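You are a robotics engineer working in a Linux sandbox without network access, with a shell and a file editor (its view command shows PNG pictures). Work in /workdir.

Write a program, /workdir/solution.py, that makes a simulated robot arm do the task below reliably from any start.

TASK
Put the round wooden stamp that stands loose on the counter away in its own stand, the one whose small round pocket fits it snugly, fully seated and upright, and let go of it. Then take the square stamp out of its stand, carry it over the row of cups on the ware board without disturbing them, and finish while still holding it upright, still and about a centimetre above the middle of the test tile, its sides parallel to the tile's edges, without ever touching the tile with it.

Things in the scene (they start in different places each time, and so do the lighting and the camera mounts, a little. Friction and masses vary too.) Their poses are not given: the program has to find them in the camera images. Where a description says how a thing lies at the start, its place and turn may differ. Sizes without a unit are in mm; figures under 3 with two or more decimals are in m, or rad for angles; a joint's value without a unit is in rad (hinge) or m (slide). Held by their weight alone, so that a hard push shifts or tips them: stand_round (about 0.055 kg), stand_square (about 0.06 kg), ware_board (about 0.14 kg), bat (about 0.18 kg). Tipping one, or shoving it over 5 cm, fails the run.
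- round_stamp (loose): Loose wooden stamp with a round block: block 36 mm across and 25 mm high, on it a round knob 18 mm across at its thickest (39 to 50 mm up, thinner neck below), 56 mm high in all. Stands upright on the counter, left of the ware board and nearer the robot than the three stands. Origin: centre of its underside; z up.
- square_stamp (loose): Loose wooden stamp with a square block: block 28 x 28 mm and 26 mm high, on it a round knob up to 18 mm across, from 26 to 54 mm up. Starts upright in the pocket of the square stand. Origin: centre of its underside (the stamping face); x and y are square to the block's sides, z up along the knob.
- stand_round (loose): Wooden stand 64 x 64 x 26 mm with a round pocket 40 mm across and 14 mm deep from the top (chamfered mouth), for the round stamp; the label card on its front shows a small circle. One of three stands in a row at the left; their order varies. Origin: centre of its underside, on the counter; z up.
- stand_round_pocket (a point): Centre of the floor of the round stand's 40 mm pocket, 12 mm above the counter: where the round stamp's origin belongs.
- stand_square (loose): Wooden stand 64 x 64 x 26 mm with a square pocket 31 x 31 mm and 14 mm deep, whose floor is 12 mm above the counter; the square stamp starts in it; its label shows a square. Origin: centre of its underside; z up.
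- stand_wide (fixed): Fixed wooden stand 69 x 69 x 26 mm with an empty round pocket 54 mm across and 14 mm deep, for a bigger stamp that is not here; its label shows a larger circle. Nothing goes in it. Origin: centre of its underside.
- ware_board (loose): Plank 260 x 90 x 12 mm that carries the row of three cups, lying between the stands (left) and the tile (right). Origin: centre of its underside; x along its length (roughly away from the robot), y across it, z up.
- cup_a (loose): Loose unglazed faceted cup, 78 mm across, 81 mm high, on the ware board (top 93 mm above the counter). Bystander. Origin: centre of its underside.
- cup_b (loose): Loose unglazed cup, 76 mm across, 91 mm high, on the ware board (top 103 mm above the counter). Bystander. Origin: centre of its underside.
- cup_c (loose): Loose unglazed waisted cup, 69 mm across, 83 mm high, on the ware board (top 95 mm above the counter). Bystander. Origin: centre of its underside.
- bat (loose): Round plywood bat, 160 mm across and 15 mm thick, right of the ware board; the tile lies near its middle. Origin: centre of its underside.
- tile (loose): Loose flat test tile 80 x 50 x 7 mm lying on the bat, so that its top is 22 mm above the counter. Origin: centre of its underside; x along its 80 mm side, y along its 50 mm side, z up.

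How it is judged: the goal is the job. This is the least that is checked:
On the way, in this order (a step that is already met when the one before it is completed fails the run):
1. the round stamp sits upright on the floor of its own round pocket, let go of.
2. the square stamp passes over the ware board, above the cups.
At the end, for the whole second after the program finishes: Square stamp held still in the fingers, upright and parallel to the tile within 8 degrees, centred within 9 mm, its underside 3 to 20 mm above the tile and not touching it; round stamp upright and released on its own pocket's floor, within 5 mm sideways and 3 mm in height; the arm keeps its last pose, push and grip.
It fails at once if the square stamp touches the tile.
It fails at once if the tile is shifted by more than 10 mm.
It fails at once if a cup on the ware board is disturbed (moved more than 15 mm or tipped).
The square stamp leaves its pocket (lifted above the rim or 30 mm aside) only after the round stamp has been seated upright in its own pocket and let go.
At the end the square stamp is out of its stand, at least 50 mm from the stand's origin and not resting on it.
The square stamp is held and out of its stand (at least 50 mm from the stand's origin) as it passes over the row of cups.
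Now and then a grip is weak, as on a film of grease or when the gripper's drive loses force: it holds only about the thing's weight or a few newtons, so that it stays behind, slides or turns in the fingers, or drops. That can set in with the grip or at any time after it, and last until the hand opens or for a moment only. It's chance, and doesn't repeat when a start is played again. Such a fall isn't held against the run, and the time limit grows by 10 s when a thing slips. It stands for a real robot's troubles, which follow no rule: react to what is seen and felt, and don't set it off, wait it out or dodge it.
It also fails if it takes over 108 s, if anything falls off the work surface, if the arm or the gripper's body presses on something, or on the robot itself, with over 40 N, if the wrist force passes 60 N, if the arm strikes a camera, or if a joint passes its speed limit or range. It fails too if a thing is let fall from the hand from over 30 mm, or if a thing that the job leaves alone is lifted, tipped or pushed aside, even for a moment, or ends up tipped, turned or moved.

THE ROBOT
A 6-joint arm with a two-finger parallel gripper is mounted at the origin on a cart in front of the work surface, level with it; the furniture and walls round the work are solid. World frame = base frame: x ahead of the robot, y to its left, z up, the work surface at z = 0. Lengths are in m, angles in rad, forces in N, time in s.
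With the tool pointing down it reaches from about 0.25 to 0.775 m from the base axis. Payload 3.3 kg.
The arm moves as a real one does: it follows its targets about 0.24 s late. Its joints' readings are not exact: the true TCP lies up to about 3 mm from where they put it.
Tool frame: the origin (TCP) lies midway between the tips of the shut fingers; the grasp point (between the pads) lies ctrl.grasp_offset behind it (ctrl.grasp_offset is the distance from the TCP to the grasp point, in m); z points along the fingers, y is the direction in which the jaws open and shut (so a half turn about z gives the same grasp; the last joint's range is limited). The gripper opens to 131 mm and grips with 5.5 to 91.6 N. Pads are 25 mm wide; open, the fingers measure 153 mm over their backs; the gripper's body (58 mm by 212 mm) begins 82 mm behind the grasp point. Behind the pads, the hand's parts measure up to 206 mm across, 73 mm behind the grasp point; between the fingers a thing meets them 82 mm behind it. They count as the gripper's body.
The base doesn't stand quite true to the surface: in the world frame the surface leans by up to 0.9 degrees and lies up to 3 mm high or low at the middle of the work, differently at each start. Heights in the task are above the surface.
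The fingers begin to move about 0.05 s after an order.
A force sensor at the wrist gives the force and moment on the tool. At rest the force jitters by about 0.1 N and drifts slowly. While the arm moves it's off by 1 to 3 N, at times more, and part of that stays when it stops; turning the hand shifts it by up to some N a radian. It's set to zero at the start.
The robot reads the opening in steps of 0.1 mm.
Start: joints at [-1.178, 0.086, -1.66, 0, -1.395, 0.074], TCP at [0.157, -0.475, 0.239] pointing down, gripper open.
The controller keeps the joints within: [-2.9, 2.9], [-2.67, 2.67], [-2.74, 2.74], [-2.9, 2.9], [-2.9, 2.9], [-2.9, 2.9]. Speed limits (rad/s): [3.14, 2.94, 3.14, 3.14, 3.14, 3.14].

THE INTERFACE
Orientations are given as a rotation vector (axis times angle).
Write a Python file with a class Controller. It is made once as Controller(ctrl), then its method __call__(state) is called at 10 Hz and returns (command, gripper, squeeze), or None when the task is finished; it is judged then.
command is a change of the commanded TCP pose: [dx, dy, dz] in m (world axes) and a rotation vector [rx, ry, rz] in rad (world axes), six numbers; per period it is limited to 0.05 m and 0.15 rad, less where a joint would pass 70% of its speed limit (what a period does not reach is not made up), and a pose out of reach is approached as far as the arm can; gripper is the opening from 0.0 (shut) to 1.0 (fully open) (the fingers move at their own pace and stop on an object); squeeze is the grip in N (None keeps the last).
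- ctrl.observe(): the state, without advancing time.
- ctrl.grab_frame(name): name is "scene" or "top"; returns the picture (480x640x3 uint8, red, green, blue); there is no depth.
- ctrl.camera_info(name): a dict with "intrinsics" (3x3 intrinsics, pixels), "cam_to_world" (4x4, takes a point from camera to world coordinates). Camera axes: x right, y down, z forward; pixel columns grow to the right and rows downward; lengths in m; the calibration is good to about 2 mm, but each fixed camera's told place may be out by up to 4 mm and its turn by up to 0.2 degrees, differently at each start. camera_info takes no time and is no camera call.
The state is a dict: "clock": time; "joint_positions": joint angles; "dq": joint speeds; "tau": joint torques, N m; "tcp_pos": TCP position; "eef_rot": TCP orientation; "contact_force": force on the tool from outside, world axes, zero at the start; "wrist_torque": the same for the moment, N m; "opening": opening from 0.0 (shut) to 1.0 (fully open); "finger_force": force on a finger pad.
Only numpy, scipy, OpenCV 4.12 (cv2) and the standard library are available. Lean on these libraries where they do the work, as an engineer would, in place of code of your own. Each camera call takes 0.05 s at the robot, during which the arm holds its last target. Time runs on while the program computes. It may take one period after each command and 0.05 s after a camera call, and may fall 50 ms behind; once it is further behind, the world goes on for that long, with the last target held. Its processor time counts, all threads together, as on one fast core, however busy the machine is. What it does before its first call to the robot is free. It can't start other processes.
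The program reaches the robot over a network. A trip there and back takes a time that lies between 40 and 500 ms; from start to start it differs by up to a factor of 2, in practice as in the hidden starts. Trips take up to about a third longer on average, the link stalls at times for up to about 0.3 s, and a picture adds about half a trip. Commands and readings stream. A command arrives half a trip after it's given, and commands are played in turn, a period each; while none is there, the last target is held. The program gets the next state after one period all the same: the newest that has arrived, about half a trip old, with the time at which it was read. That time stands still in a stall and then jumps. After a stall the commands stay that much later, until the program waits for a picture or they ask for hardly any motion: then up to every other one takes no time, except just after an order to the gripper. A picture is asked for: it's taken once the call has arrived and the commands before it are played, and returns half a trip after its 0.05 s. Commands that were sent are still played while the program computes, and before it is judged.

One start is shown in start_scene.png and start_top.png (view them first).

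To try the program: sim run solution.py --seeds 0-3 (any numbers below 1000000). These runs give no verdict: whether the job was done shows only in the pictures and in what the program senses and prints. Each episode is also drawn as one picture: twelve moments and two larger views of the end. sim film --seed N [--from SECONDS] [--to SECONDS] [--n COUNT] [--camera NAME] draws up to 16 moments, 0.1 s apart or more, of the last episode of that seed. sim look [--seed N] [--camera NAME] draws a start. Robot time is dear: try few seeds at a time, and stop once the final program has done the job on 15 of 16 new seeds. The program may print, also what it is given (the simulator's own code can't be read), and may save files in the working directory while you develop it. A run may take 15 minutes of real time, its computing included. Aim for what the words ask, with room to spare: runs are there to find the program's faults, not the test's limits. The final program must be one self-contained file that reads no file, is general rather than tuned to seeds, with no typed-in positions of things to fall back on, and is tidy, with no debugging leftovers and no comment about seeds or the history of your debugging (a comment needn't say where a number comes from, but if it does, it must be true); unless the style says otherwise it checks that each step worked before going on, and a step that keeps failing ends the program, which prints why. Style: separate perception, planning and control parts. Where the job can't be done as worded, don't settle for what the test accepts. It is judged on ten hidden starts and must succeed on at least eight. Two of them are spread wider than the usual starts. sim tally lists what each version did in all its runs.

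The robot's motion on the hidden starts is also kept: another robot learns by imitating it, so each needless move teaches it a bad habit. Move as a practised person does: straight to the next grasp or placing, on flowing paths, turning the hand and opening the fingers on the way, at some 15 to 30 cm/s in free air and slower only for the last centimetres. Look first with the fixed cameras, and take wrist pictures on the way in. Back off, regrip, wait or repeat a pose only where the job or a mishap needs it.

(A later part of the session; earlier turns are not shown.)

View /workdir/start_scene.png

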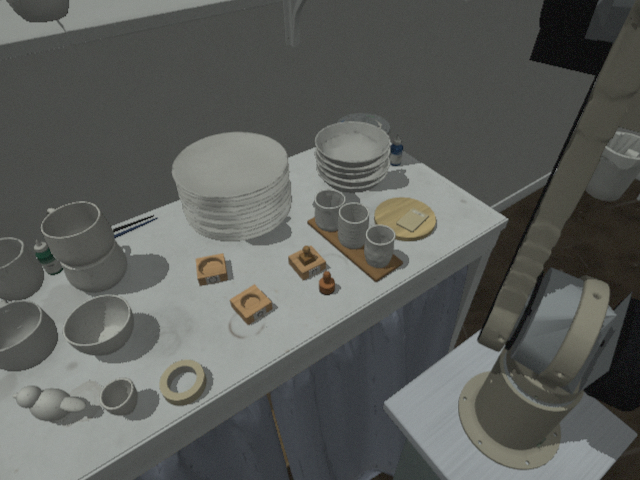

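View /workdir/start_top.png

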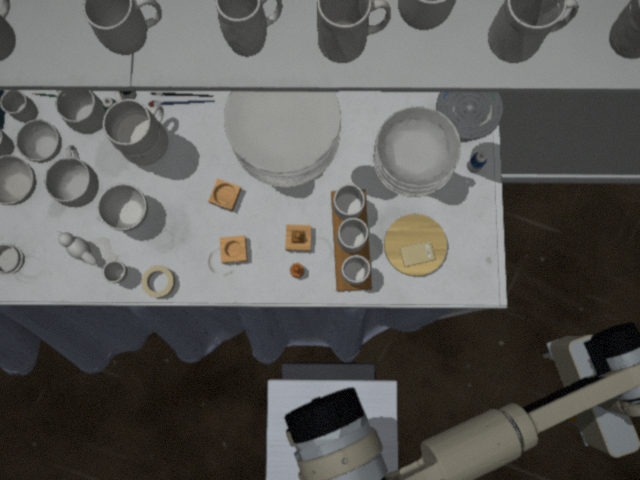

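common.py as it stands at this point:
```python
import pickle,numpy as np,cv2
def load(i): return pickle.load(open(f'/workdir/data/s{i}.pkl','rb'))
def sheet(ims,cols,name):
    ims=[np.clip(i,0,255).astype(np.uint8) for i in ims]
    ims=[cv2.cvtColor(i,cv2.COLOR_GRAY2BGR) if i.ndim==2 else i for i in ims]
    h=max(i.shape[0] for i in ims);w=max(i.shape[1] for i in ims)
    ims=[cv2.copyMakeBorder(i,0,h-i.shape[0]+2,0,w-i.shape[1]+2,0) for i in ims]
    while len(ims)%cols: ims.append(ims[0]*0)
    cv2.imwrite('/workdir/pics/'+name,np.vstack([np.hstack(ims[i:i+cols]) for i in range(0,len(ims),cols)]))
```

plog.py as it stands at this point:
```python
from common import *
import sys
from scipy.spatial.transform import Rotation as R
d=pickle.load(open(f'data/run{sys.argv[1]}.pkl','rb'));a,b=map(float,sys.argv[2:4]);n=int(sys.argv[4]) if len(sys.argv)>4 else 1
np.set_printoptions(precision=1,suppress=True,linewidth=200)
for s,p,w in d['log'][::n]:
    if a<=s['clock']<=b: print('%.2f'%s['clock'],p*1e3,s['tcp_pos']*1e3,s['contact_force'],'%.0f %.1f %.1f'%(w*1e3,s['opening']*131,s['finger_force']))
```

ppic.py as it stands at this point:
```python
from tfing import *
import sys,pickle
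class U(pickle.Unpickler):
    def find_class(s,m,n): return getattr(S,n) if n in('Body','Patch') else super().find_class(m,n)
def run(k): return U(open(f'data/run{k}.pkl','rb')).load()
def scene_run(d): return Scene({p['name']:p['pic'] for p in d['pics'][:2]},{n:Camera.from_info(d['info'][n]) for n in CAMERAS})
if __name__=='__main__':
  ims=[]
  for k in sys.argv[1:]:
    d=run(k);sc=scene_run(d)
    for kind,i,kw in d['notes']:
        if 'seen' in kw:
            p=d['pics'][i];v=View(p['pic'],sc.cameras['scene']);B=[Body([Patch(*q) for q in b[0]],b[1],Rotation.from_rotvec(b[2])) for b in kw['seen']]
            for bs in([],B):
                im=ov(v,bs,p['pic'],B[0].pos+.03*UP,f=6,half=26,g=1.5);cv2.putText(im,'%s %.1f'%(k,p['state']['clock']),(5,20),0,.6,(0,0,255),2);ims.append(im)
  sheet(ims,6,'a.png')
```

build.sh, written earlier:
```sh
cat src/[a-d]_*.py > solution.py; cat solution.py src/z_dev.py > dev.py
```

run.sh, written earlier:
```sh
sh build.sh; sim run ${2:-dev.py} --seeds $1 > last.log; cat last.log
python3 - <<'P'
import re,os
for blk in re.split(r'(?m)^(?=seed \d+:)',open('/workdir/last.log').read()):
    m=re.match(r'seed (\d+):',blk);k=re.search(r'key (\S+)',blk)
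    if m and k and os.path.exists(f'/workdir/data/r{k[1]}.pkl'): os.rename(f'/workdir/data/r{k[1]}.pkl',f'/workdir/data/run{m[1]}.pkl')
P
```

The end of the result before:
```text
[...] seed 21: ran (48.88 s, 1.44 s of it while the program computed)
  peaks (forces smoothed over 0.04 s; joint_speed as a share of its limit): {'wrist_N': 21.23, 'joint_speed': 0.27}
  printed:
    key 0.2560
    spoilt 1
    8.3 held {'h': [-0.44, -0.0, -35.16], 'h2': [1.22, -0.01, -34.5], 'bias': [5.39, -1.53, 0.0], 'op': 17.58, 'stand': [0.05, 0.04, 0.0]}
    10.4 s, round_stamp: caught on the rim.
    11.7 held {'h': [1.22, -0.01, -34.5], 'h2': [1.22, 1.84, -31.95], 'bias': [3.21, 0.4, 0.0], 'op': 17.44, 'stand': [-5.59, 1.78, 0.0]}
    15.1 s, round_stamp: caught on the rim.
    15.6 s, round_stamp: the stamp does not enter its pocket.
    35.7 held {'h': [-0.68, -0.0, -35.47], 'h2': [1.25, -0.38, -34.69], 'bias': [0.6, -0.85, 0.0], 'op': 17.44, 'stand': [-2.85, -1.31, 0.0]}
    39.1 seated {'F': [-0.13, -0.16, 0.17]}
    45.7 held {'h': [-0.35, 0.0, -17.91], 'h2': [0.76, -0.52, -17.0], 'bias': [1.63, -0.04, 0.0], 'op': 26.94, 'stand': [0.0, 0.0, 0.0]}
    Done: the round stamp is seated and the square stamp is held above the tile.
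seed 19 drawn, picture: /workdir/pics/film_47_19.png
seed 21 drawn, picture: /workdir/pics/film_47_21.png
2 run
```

```bash
cd /workdir && sh build.sh && python3 -m pyflakes solution.py; grep -n -i "seed\b\|debug\|note(\|global \|print(" solution.py; awk 'length>104' solution.py; python3 - <<'E'
import re
s=open('/workdir/solution.py').read()
for n in set(re.findall(r'def (\w+)',s))|set(re.findall(r'(?m)^([A-Z_]+) =',s)):
    if len(re.findall(r'\b'+n+r'\b',s))<2: print('unused',n)
print(len(s.splitlines()))
E
sim run solution.py --seeds 22-27
```

```text
1329:            print(f"Stopped: {failure}.")
1338:        print("Done: the round stamp is seated and the square stamp is held above the tile.")
1352:                print(f"{self.arm.state['clock']:.1f} s, {name}: {mishap}.")
1461:            print(f"{arm.state['clock']:.1f} s, {name}: weak grip, gripping again.")
1508:            print(f"{arm.state['clock']:.1f} s, {name}: caught on the rim.")
unused __call__
unused __getitem__
1606
seed 22: ran (21.22 s, 0.73 s of it while the program computed)
  peaks (forces smoothed over 0.04 s; joint_speed as a share of its limit): {'wrist_N': 8.27, 'joint_speed': 0.24}
  printed:
    Done: the round stamp is seated and the square stamp is held above the tile.
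seed 23: ran (23.0 s, 0.99 s of it while the program computed)
  peaks (forces smoothed over 0.04 s; joint_speed as a share of its limit): {'wrist_N': 9.07, 'joint_speed': 0.24}
  printed:
    Done: the round stamp is seated and the square stamp is held above the tile.
seed 24: ran (21.37 s, 0.71 s of it while the program computed)
  peaks (forces smoothed over 0.04 s; joint_speed as a share of its limit): {'wrist_N': 7.32, 'joint_speed': 0.25}
  printed:
    Done: the round stamp is seated and the square stamp is held above the tile.
seed 25: ran (22.9 s, 0.66 s of it while the program computed)
  peaks (forces smoothed over 0.04 s; joint_speed as a share of its limit): {'wrist_N': 8.92, 'joint_speed': 0.33}
  printed:
    Done: the round stamp is seated and the square stamp is held above the tile.
seed 26: ran (20.78 s, 0.53 s of it while the program computed)
  peaks (forces smoothed over 0.04 s; joint_speed as a share of its limit): {'wrist_N': 7.91, 'joint_speed': 0.3}
  printed:
    Done: the round stamp is seated and the square stamp is held above the tile.
seed 27: ran (26.15 s, 0.6 s of it while the program computed)
  peaks (forces smoothed over 0.04 s; joint_speed as a share of its limit): {'wrist_N': 6.82, 'joint_speed': 0.29}
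  printed:
    6.9 s, round_stamp: the grip went weak (3.6 N).
    Done: the round stamp is seated and the square stamp is held above the tile.
seed 22 drawn, picture: /workdir/pics/film_53_22.png
seed 23 drawn, picture: /workdir/pics/film_53_23.png
seed 24 drawn, picture: /workdir/pics/film_53_24.png
seed 25 drawn, picture: /workdir/pics/film_53_25.png
seed 26 drawn, picture: /workdir/pics/film_53_26.png
seed 27 drawn, picture: /workdir/pics/film_53_27.png
6 run
```

```bash
cd /workdir && cat > ends.py <<'E'
from common import *
import sys,glob,os
ims=[]
for k in sys.argv[1:]:
    f=max(glob.glob(f'pics/film_*_{k}.png'),key=os.path.getmtime);im=cv2.imread(f)
    c=cv2.resize(im[675+60:675+330,600+120:600+520],None,fx=1.6,fy=1.6,interpolation=cv2.INTER_CUBIC)*1.25
    c=np.clip(c,0,255).astype(np.uint8);cv2.putText(c,k,(5,25),0,.8,(0,0,255),2);ims.append(c)
sheet(ims,3,'a.png')
E
python3 ends.py 22 23 24 25 26 27
```

View /workdir/pics/a.png

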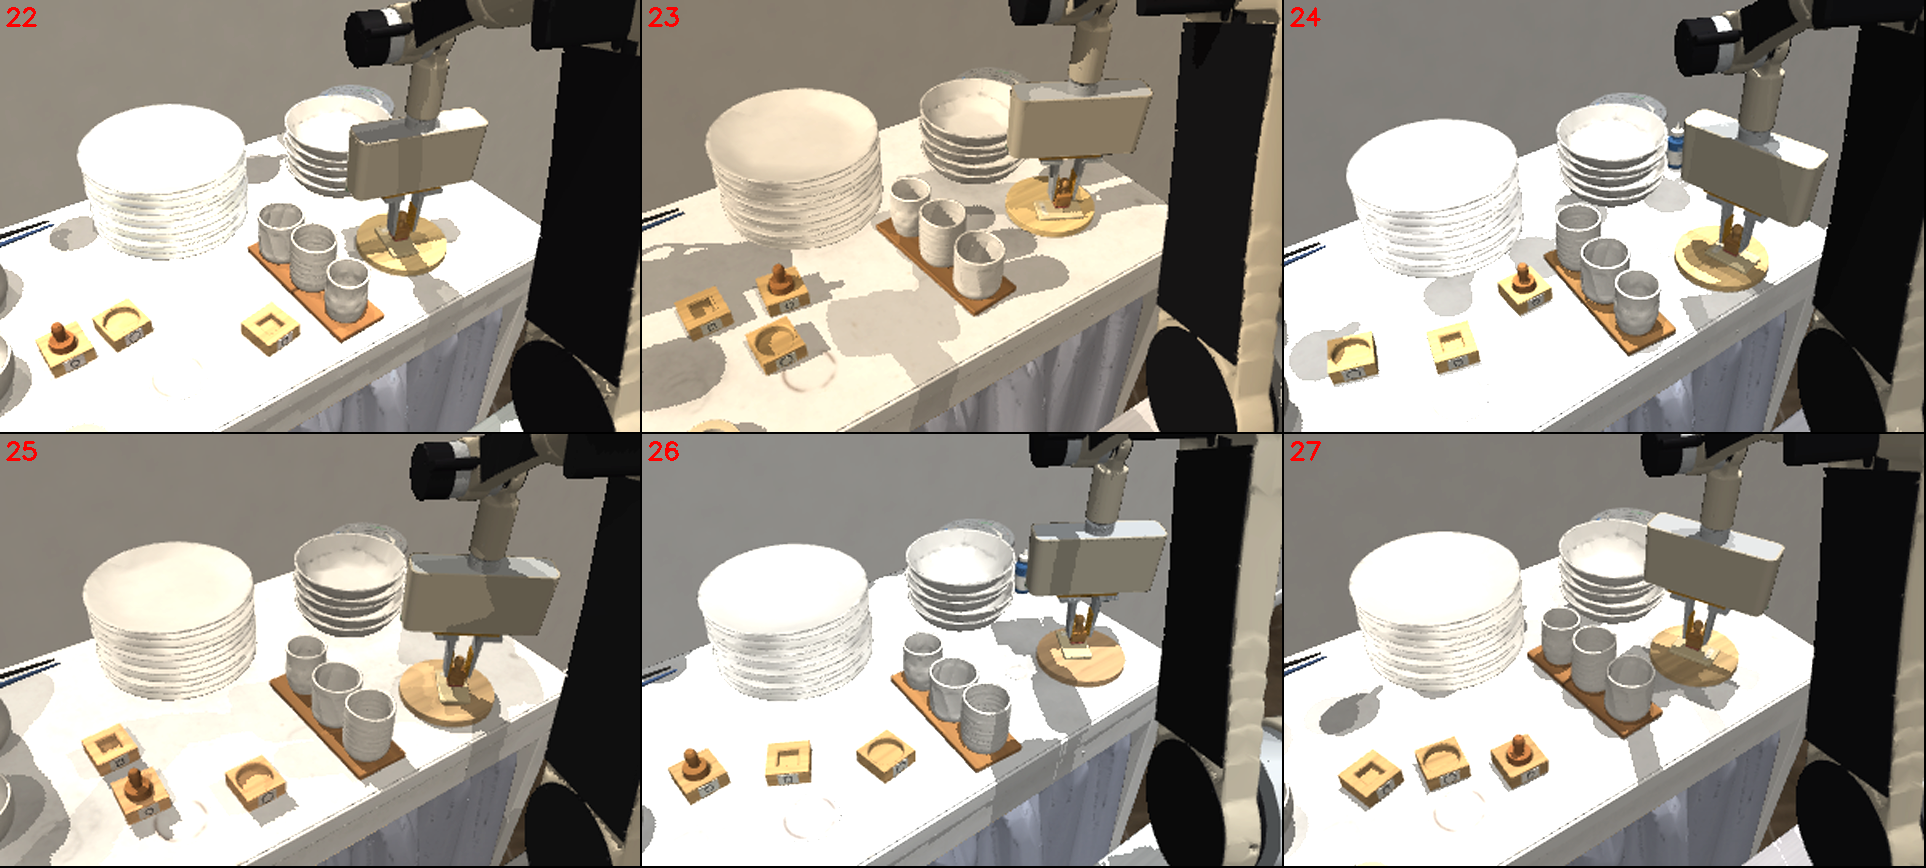

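```bash
cd /workdir && python3 - <<'E'
from common import *
ims=[]
C={22:(402,240),23:(1062-642,208),24:(1735-1284,250),25:(455,690-434),26:(1078-642,645-434),27:(1694-1284,650-434)}
for k,(x,y) in C.items():
    im=cv2.imread(f'pics/film_53_{k}.png');x=int(720+x/1.6);y=int(735+y/1.6)
    ims.append(cv2.resize(im[y-35:y+30,x-38:x+38],None,fx=8,fy=8,interpolation=cv2.INTER_CUBIC))
sheet(ims,3,'a.png')
E
```

View /workdir/pics/a.png

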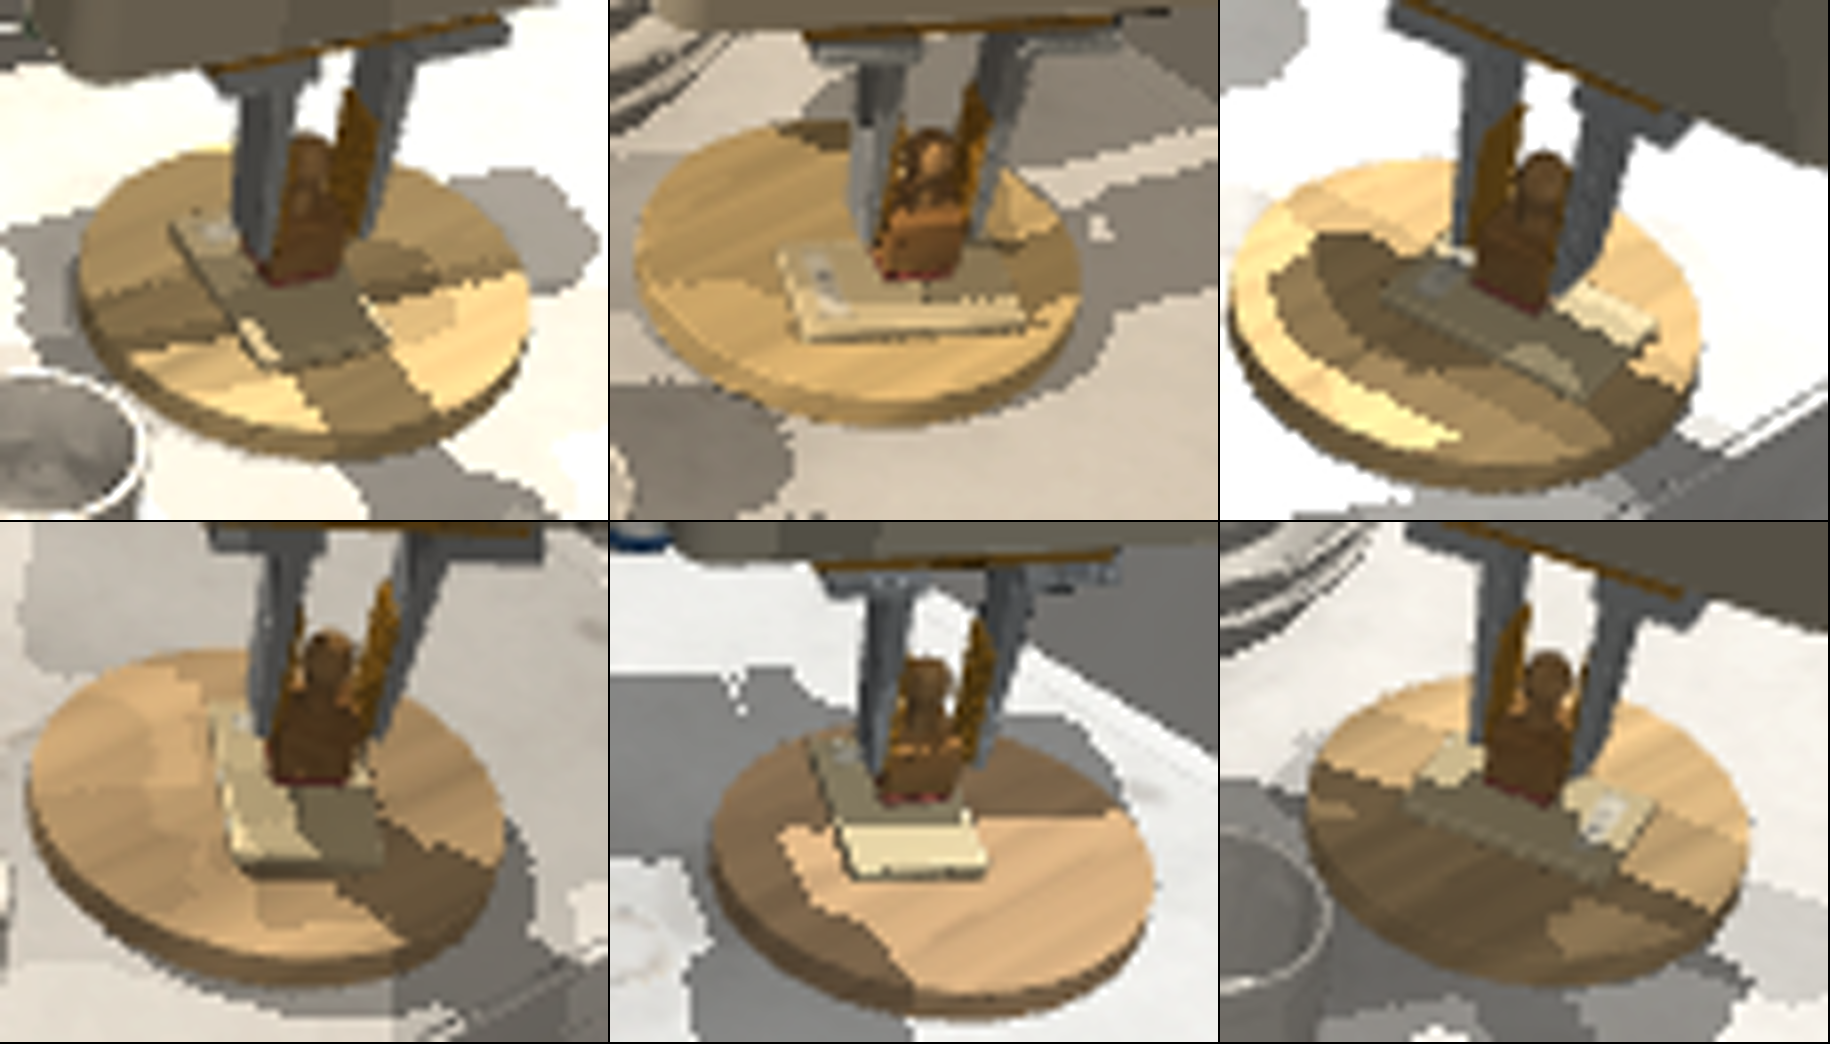

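```bash
cd /workdir && sim run solution.py --seeds 28-32
```

```text
seed 28: ran (21.32 s, 0.67 s of it while the program computed)
  peaks (forces smoothed over 0.04 s; joint_speed as a share of its limit): {'wrist_N': 7.66, 'joint_speed': 0.3}
  printed:
    Done: the round stamp is seated and the square stamp is held above the tile.
seed 29: ran (22.24 s, 0.56 s of it while the program computed)
  peaks (forces smoothed over 0.04 s; joint_speed as a share of its limit): {'wrist_N': 9.25, 'joint_speed': 0.25}
  printed:
    Done: the round stamp is seated and the square stamp is held above the tile.
seed 30: ran (22.64 s, 0.72 s of it while the program computed)
  peaks (forces smoothed over 0.04 s; joint_speed as a share of its limit): {'wrist_N': 8.64, 'joint_speed': 0.24}
  printed:
    Done: the round stamp is seated and the square stamp is held above the tile.
seed 31: stopped at 108.01 s: out of time (108.01 s, 10.77 s of it while the program computed)
  peaks (forces smoothed over 0.04 s; joint_speed as a share of its limit): {'wrist_N': 21.52, 'joint_speed': 0.7}
  printed:
    9.7 s, round_stamp: caught on the rim.
    14.0 s, round_stamp: caught on the rim.
    14.5 s, round_stamp: the stamp does not enter its pocket.
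    37.7 s, round_stamp: the stamp is not seated.
    57.9 s, round_stamp: the stamp is not seated.
    85.1 s, round_stamp: the stamp did not stay standing.
seed 32: ran (32.67 s, 1.89 s of it while the program computed)
  peaks (forces smoothed over 0.04 s; joint_speed as a share of its limit): {'wrist_N': 25.27, 'joint_speed': 0.38}
  printed:
    18.9 s, square_stamp: the grip went weak (3.7 N).
    Stopped: the square_stamp lies where the hand cannot get at it.
seed 28 drawn, picture: /workdir/pics/film_58_28.png
seed 29 drawn, picture: /workdir/pics/film_58_29.png
seed 30 drawn, picture: /workdir/pics/film_58_30.png
seed 31 drawn, picture: /workdir/pics/film_58_31.png
seed 32 drawn, picture: /workdir/pics/film_58_32.png
5 run
```

View /workdir/pics/film_58_31.png

View /workdir/pics/film_58_32.png

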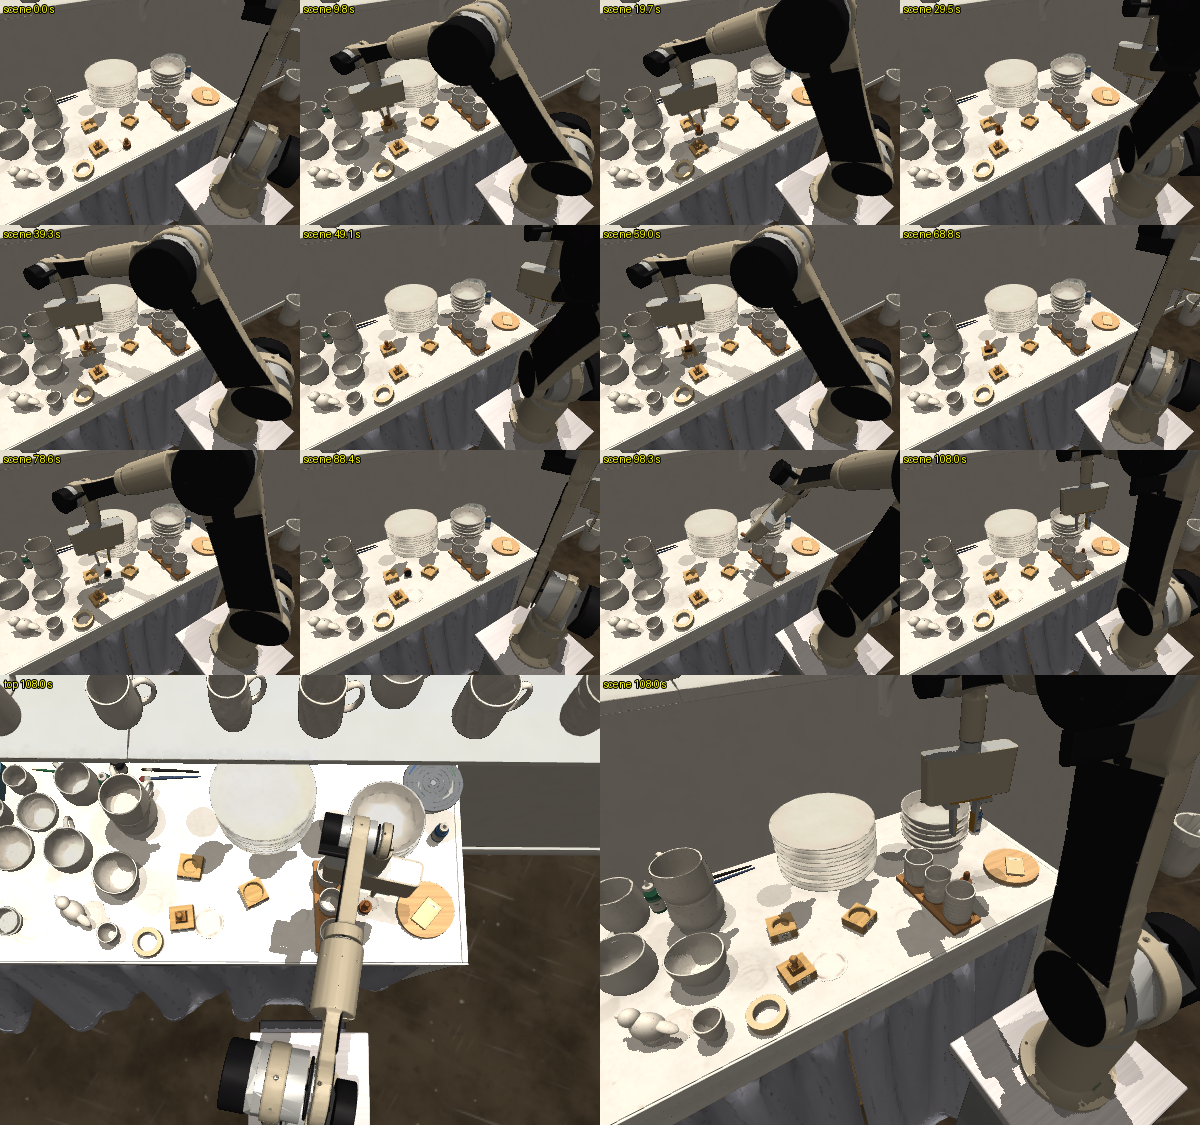

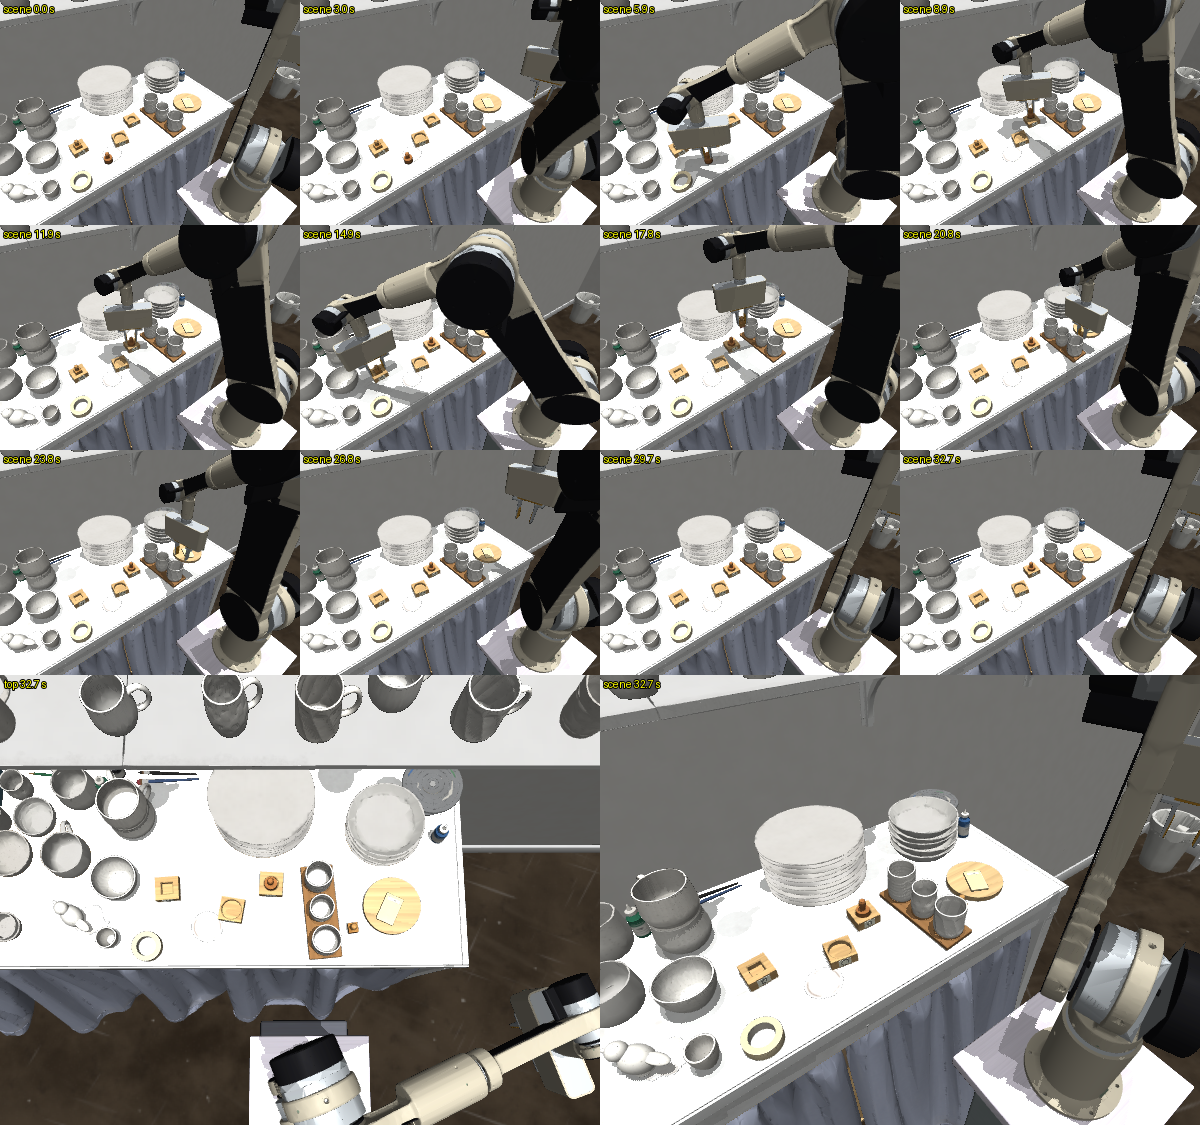

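```bash
cd /workdir && cp solution.py v1_solution.bak && sed -i 's/^        r=None$/        r=None\n        if st["clock"]>globals().get("STOP",200): return None/' src/z_dev.py && sh build.sh && (cat dev.py; echo "STOP=41") > stop.py && sh run.sh 31 stop.py; python3 plog.py 31 5 16 1
```

```text
seed 31: ran (42.6 s, 3.38 s of it while the program computed)
  peaks (forces smoothed over 0.04 s; joint_speed as a share of its limit): {'wrist_N': 20.36, 'joint_speed': 0.37}
  printed:
    key 0.1821
    8.0 held {'h': [-0.47, -0.0, -34.86], 'h2': [0.78, -2.4, -34.47], 'bias': [-0.17, -1.3, 0.0], 'op': 17.44, 'stand': [1.13, -0.34, 0.0]}
    11.2 seated {'F': [-0.62, 0.07, 0.17]}
    11.2 s, round_stamp: the stamp is not seated.
    28.7 held {'h': [-1.09, -0.0, -34.79], 'h2': [-0.32, 3.98, -34.31], 'bias': [0.05, 0.43, 0.0], 'op': 17.58, 'stand': [-0.92, -0.3, 0.0]}
    30.7 s, round_stamp: caught on the rim.
    31.9 held {'h': [-0.32, 3.98, -34.31], 'h2': [0.36, 0.71, -32.42], 'bias': [-2.16, -0.6, 0.0], 'op': 17.44, 'stand': [-11.59, -2.74, 0.0]}
    36.4 seated {'F': [-0.59, -0.02, 0.08]}
    36.4 s, round_stamp: the stamp is not seated.
seed 31 drawn, picture: /workdir/pics/film_59_31.png
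1 run
5.09 [410.6 234.3  33.7] [410.5 234.   41.3] [-0.6  0.5 -1.5] 0 44.0 0.0
5.19 [410.6 234.3  33.7] [410.5 234.1  37.5] [-0.2 -0.5 -0.9] 0 44.0 0.0
5.29 [410.6 234.3  33.7] [410.7 234.2  35.9] [-0.8 -0.1 -0. ] 0 36.0 0.0
5.39 [410.6 234.3  33.7] [410.8 234.3  35.2] [-0.3 -0.4  0. ] 0 17.3 16.1
5.49 [410.6 234.3  36.4] [411.  234.4  35.1] [-0.7  0.6  6.1] 0 17.3 16.0
5.59 [410.6 234.3  41.3] [411.  234.4  35. ] [-1.   0.6  7.1] 0 17.3 16.0
5.69 [410.6 234.3  46.4] [411.  234.4  35. ] [-1.1  0.5  7. ] 0 17.3 16.0
5.79 [411.1 234.6  55.5] [411.  234.4  35. ] [-1.   0.5  7.2] 0 17.3 16.0
5.89 [414.9 236.6  69.7] [411.  234.4  35. ] [-1.1  0.5  7.4] 0 17.3 16.0
5.99 [426.4 242.5  85.3] [411.  234.5  35. ] [-1.2  0.4  7.3] 0 17.3 16.0
6.09 [446.5 252.9  97. ] [410.7 234.2  35.2] [0.2 1.1 0.5] 0 17.3 16.0
6.19 [470.  265.  102.7] [408.4 232.7  37.5] [-0.7 -0.7 -1.8] 0 17.3 16.0
6.29 [494.  277.4 104.5] [408.2 232.5  44.2] [-0.6 -1.1 -2.2] 0 17.3 16.0
6.39 [518.  289.9 104.6] [411.1 234.5  55.7] [-0.5  0.4 -1.5] 0 17.3 16.0
6.49 [542.1 302.3 104.4] [417.5 238.8  69.9] [-1.   0.7 -3. ] 0 17.3 16.0
6.59 [566.1 314.7 102.8] [430.  246.9  85.8] [-3.  -0.2  0.1] 0 17.3 16.0
6.69 [588.2 326.2  99.2] [448. 257.  98.] [-1.3  0.8 -0.7] 0 17.3 16.0
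6.79 [604.8 334.7  93.1] [469.1 268.2 104.8] [-1.3 -0.4 -0.9] 0 17.3 16.0
6.88 [613.7 339.3  83.7] [489.7 278.9 107.9] [-0.4 -0.3 -0.1] 0 17.3 16.0
6.99 [614.7 339.8  75.4] [515.  292.1 109.4] [-2.4  0.  -1.2] 0 17.3 16.0
7.09 [614.7 339.8  72.6] [538.7 304.5 109.5] [-0.4  0.4 -0.8] 0 17.3 16.0
7.19 [614.7 339.8  72.6] [562.  316.7 108. ] [0.6 1.7 0.5] 0 17.3 16.0
7.29 [614.7 339.8  72.6] [582.8 327.5 104.2] [-0.1 -0.1  1.1] 0 17.3 16.0
7.39 [614.7 339.8  72.6] [598.5 335.6  97.5] [0.1 2.  0.3] 0 17.3 16.0
7.49 [614.5 340.1  71.8] [607.3 340.   89.2] [ 0.   2.2 -0.6] 0 17.4 10.0
8.13 [614.3 340.6  70.5] [614.5 339.5  73.6] [-0.6 -0.  -0.5] 0 17.4 10.0
8.22 [614.  341.1  68.9] [614.6 339.5  73.4] [-0.6  0.2 -0.5] 0 17.4 10.0
8.33 [613.7 341.6  67.4] [614.7 339.5  73.2] [-0.6  0.1 -0.5] 0 17.4 10.0
8.43 [613.5 342.1  65.8] [614.7 339.5  73.1] [-0.7  0.1 -0.5] 0 17.4 10.0
8.53 [613.3 342.3  64.1] [614.8 339.6  72.9] [-0.7  0.1 -0.4] 0 17.4 10.0
8.63 [613.3 342.4  62.4] [615.1 339.8  72.4] [-0.6 -0.1 -0.6] 0 17.4 10.0
8.73 [613.3 342.4  60.8] [615.5 340.   71.6] [-0.8 -0.3 -0.5] 0 17.4 10.0
8.83 [613.3 342.4  59.1] [616.  340.3  70.7] [-0.6 -0.  -0.6] 0 17.4 10.0
8.89 [613.3 342.4  57.4] [616.2 340.5  70.1] [-0.6  0.3 -0.3] 0 17.4 10.0
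8.89 [613.3 342.4  55.7] [616.2 340.5  70.1] [-0.6  0.3 -0.3] 0 17.4 10.0
9.13 [613.3 342.4  54.1] [614.9 340.9  65.3] [-1.  -0.1 -0.9] 0 17.4 10.0
9.23 [613.3 342.4  52.4] [614.2 341.4  63.5] [-0.6  0.1  0.6] 0 17.4 10.0
9.33 [613.3 342.4  50.7] [613.8 341.8  62.3] [-0.7 -0.6  0.9] 0 17.4 10.0
9.43 [613.3 342.4  49. ] [613.6 342.   61.6] [-0.7 -0.4  1.6] 0 17.4 10.0
9.53 [613.3 342.4  47.6] [613.5 342.   61. ] [-2.8 -1.8  8.3] 0 17.4 10.0
9.63 [613.3 342.4  46.7] [613.5 342.2  60.5] [-3.6 -0.8  8.4] 0 17.4 10.0
9.73 [613.3 342.4  46.7] [613.7 342.5  59.2] [-4.5 -0.4 10.2] 0 17.4 10.0
9.82 [613.3 342.4  46.7] [613.7 342.6  57.5] [-2.7 -0.5  7.4] 0 17.4 10.0
9.93 [613.3 342.4  46.7] [613.6 342.6  55.1] [-2.2  0.3  4.4] 0 17.4 10.0
10.03 [613.3 342.4  46.7] [613.5 342.5  52.8] [-0.2  0.8 -0.4] 0 17.4 10.0
10.12 [613.3 342.4  46.7] [613.2 342.3  50.5] [-0.7  0.4  0.4] 0 17.4 10.0
10.23 [613.7 342.5  49.8] [613.7 342.5  49.8] [-0.2 -0.6  8.5] 0 17.4 10.0
10.33 [613.7 342.5  49.8] [614.2 342.6  49.6] [-0.2 -1.3 10.4] 40 17.4 10.0
10.43 [613.7 342.5  49.8] [614.4 342.7  49.6] [ 0.  -1.9 11.9] 40 17.4 10.0
10.53 [613.7 342.5  49.8] [614.6 342.8  49.5] [ 0.2 -1.4 11.8] 40 17.4 10.0
10.63 [613.7 342.5  52.3] [614.6 342.8  49.5] [-0.1 -1.6 12.3] 40 17.4 10.0
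11.34 [613.7 342.5  59.9] [612.9 341.8  48.6] [-0.4 -0.   0.1] 40 40.0 0.0
11.43 [613.7 342.5  72.5] [612.8 341.7  48.6] [-0.5 -0.   0.1] 40 40.0 0.0
11.54 [613.7 342.5  89. ] [612.8 341.7  48.6] [-0.3 -0.1  0.1] 40 40.0 0.0
11.63 [613.7 342.5 101.6] [612.8 341.9  48.8] [-0.3  0.2  0. ] 40 40.0 0.0
11.74 [613.7 342.5 109.2] [612.8 342.   49.5] [-0.2  0.2 -0. ] 40 40.0 0.0
11.84 [613.7 342.5 111.8] [612.4 341.8  52.5] [-0.6 -0.7 -0.5] 40 40.0 0.0
11.93 [613.7 342.5 111.8] [612.5 341.9  60.2] [-0.9  0.6 -0.3] 44 40.0 0.0
12.01 [613.7 342.5 111.8] [613.  342.2  69.7] [-0.5  0.7 -0.5] 44 40.0 0.0
12.14 [613.7 342.5 111.8] [614.1 342.9  88.8] [-1.4  0.1  0.2] 44 40.0 0.0
12.23 [613.7 342.5 111.8] [614.4 343.   99.4] [-1.1  0.3 -0.1] 44 40.0 0.0
12.34 [613.7 342.5 111.8] [614.2 342.9 107. ] [-0.6  0.1 -0.1] 44 40.8 0.0
12.43 [613.7 342.5 114.6] [613.9 342.7 109.7] [-0.5  0.2  0.2] 44 43.5 0.0
13.30 [613.7 342.5 121.3] [613.6 342.5 112.2] [-0.6 -0.  -0.1] 44 44.0 0.0
13.40 [613.7 342.5 133.8] [613.6 342.5 112.2] [-0.5  0.   0.1] 44 44.0 0.0
13.50 [613.7 342.5 152.1] [613.6 342.5 112.2] [-0.5 -0.1  0. ] 44 44.0 0.0
13.60 [613.7 342.5 176.4] [613.6 342.6 112.3] [-0.2  0.1 -0.1] 44 44.0 0.0
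13.70 [613.6 342.5 204.1] [613.4 342.4 113.4] [-0.4  0.2 -0.6] 44 44.0 0.0
13.79 [612.3 340.1 231.6] [613.3 342.3 116.6] [ 0.5 -0.3 -0.7] 44 44.0 0.0
13.90 [608.3 333.  256.3] [613.2 342.4 124.8] [-0.3  0.4 -1.1] 44 44.0 0.0
13.99 [601.9 321.5 275.2] [613.3 342.5 136.5] [-1.   1.  -0.5] 44 44.0 0.0
14.10 [593.  305.7 288.8] [613.6 342.7 156.3] [-0.4 -0.4 -1. ] 44 44.0 0.0
14.20 [581.9 285.8 297.3] [613.8 342.8 179.4] [-0.6 -0.6 -1.1] 44 44.0 0.0
14.30 [568.6 262.  300.9] [613.7 342.  204.9] [0.3 0.3 0.9] 44 44.0 0.0
14.40 [555.  237.8 301.1] [612.1 338.7 230.2] [-0.5  1.4  0.1] 44 44.0 0.0
14.50 [541.4 213.5 301.1] [608.4 331.9 252.4] [-1.3  0.3  0.4] 44 44.0 0.0
14.59 [527.9 189.3 301.1] [603.9 322.6 271. ] [-1.4  0.1  1.3] 44 44.0 0.0
14.70 [514.3 165.1 301.1] [595.8 306.7 288. ] [-0.4  0.9  0.2] 44 44.0 0.0
14.79 [500.7 140.9 301.1] [585.8 288.9 296.8] [-0.7  0.5 -1.8] 44 44.0 0.0
14.90 [487.2 116.6 301.1] [570.7 264.  302.6] [-2.   0.5  0.1] 44 44.0 0.0
15.00 [473.6  92.4 301.1] [557.7 240.5 305.1] [-0.3  0.6  1.5] 44 44.0 0.0
15.10 [460.   68.2 301.1] [544.3 216.5 306.1] [-0.1 -0.3  0.9] 44 44.0 0.0
15.20 [446.5  44.  301.1] [530.9 192.3 306.5] [ 0.6  1.9 -1.9] 44 44.0 0.0
15.29 [432.9  19.7 301.1] [518.4 170.1 306.6] [-0.   0.1  1.4] 44 44.0 0.0
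15.40 [419.3  -4.5 301.1] [503.8 143.8 306.6] [-0.1 -0.2 -0.5] 44 44.0 0.0
15.50 [405.8 -28.7 301.1] [490.2 119.5 306.6] [ 2.  -0.4 -0.4] 44 44.0 0.0
15.60 [392.2 -52.9 301.1] [476.7  95.2 306.6] [ 0.1  1.  -0.5] 44 44.0 0.0
15.69 [378.7 -77.2 301.1] [464.3  72.9 306.5] [-0.7  0.1  1. ] 44 44.0 0.0
15.80 [ 365.1 -101.4  301.1] [449.9  46.7 306.4] [-0.4 -1.   1.7] 44 44.0 0.0
15.90 [ 351.5 -125.6  301.1] [437.2  22.5 306.4] [-1.3 -1.3 -0.9] 44 44.0 0.0
16.00 [ 338.  -149.8  301.1] [424.8  -1.8 306.3] [-0.6  1.   0.2] 44 44.0 0.0
```

```bash
cd /workdir && export OPENBLAS_NUM_THREADS=1; cat > t31.py <<'E'
from ppic import *
d=run(sys.argv[1]);sc=scene_run(d);ims=[];st0=sc['stand_round']
for p in d['pics'][:2]:
    v=sc.view(p['pic'],p['name'],.25)
    for b in([],[st0]): ims.append(ov(v,b,p['pic'],st0.pos+.03*UP,f=7,half=26,g=1.2))
print(st0.pos,sc.plane)
for kind,i,kw in d['notes']:
    if kind in('held','seated'):
        p=d['pics'][i];v=sc.view(p['pic'],'scene',.5);h=hand_of(p['state']);h.pos=h.pos+p['bias'];op=p['state']['opening']*.131;n='round_stamp'
        if kind=='seated': sc.refit_stand(v,'stand_round',sc.seated(n),h,op)
        g=sc.seated(n) if kind=='seated' else Body(SHAPES[n],h.point(kw['h']/1e3),h.rot)
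        s=sc.sight(v,n,g,h,op,(-.014,-.007,0) if kind=='seated' else (0,.005,.01))
        if kind=='held': sc.refit_stand(v,'stand_round',s.stamp,s.hand,op)
        print(kind,(sc['stand_round'].pos-st0.pos)*1e3,np.degrees(sc['stand_round'].yaw-st0.yaw),s.clarity,np.degrees(s.lean),(s.base-g.pos)*1e3,v.wood)
        for b in([],[sc['stand_round'],s.stamp,s.hand]): ims.append(ov(v,b,p['pic'],st0.pos+.03*UP,f=7,half=26,g=2))
sheet(ims,4,'a.png')
E
python3 t31.py 31
```

View /workdir/pics/a.png

```text
[0.61 0.34 0.  ] [ 0.  0. -0.]
held [ 1.13 -0.34  0.  ] -0.6323165177518524 3.628577190506748 3.7186534807267733 [ 1.15 -3.9   0.  ] 0.20808604
seated [13.33  2.14  0.  ] -2.05061519061491 1.8179818634102078 0.0 [ 5.48 -1.43  0.  ] 0.2080559
held [12.41  1.84  0.  ] -2.3104638082936373 2.6053612539715583 4.539265264315229 [2.75 5.19 0.  ] 0.20842898
held [ 0.64 -0.83  0.  ] -3.170005809829536 1.951694267009478 0.11169833757603762 [ 2.23 -5.38  0.  ] 0.20713972
seated [-14.15   4.05   0.  ] -3.6278173369105726 2.5632431229674104 0.0 [ 9.32 -8.49  0.  ] 0.20685038
```

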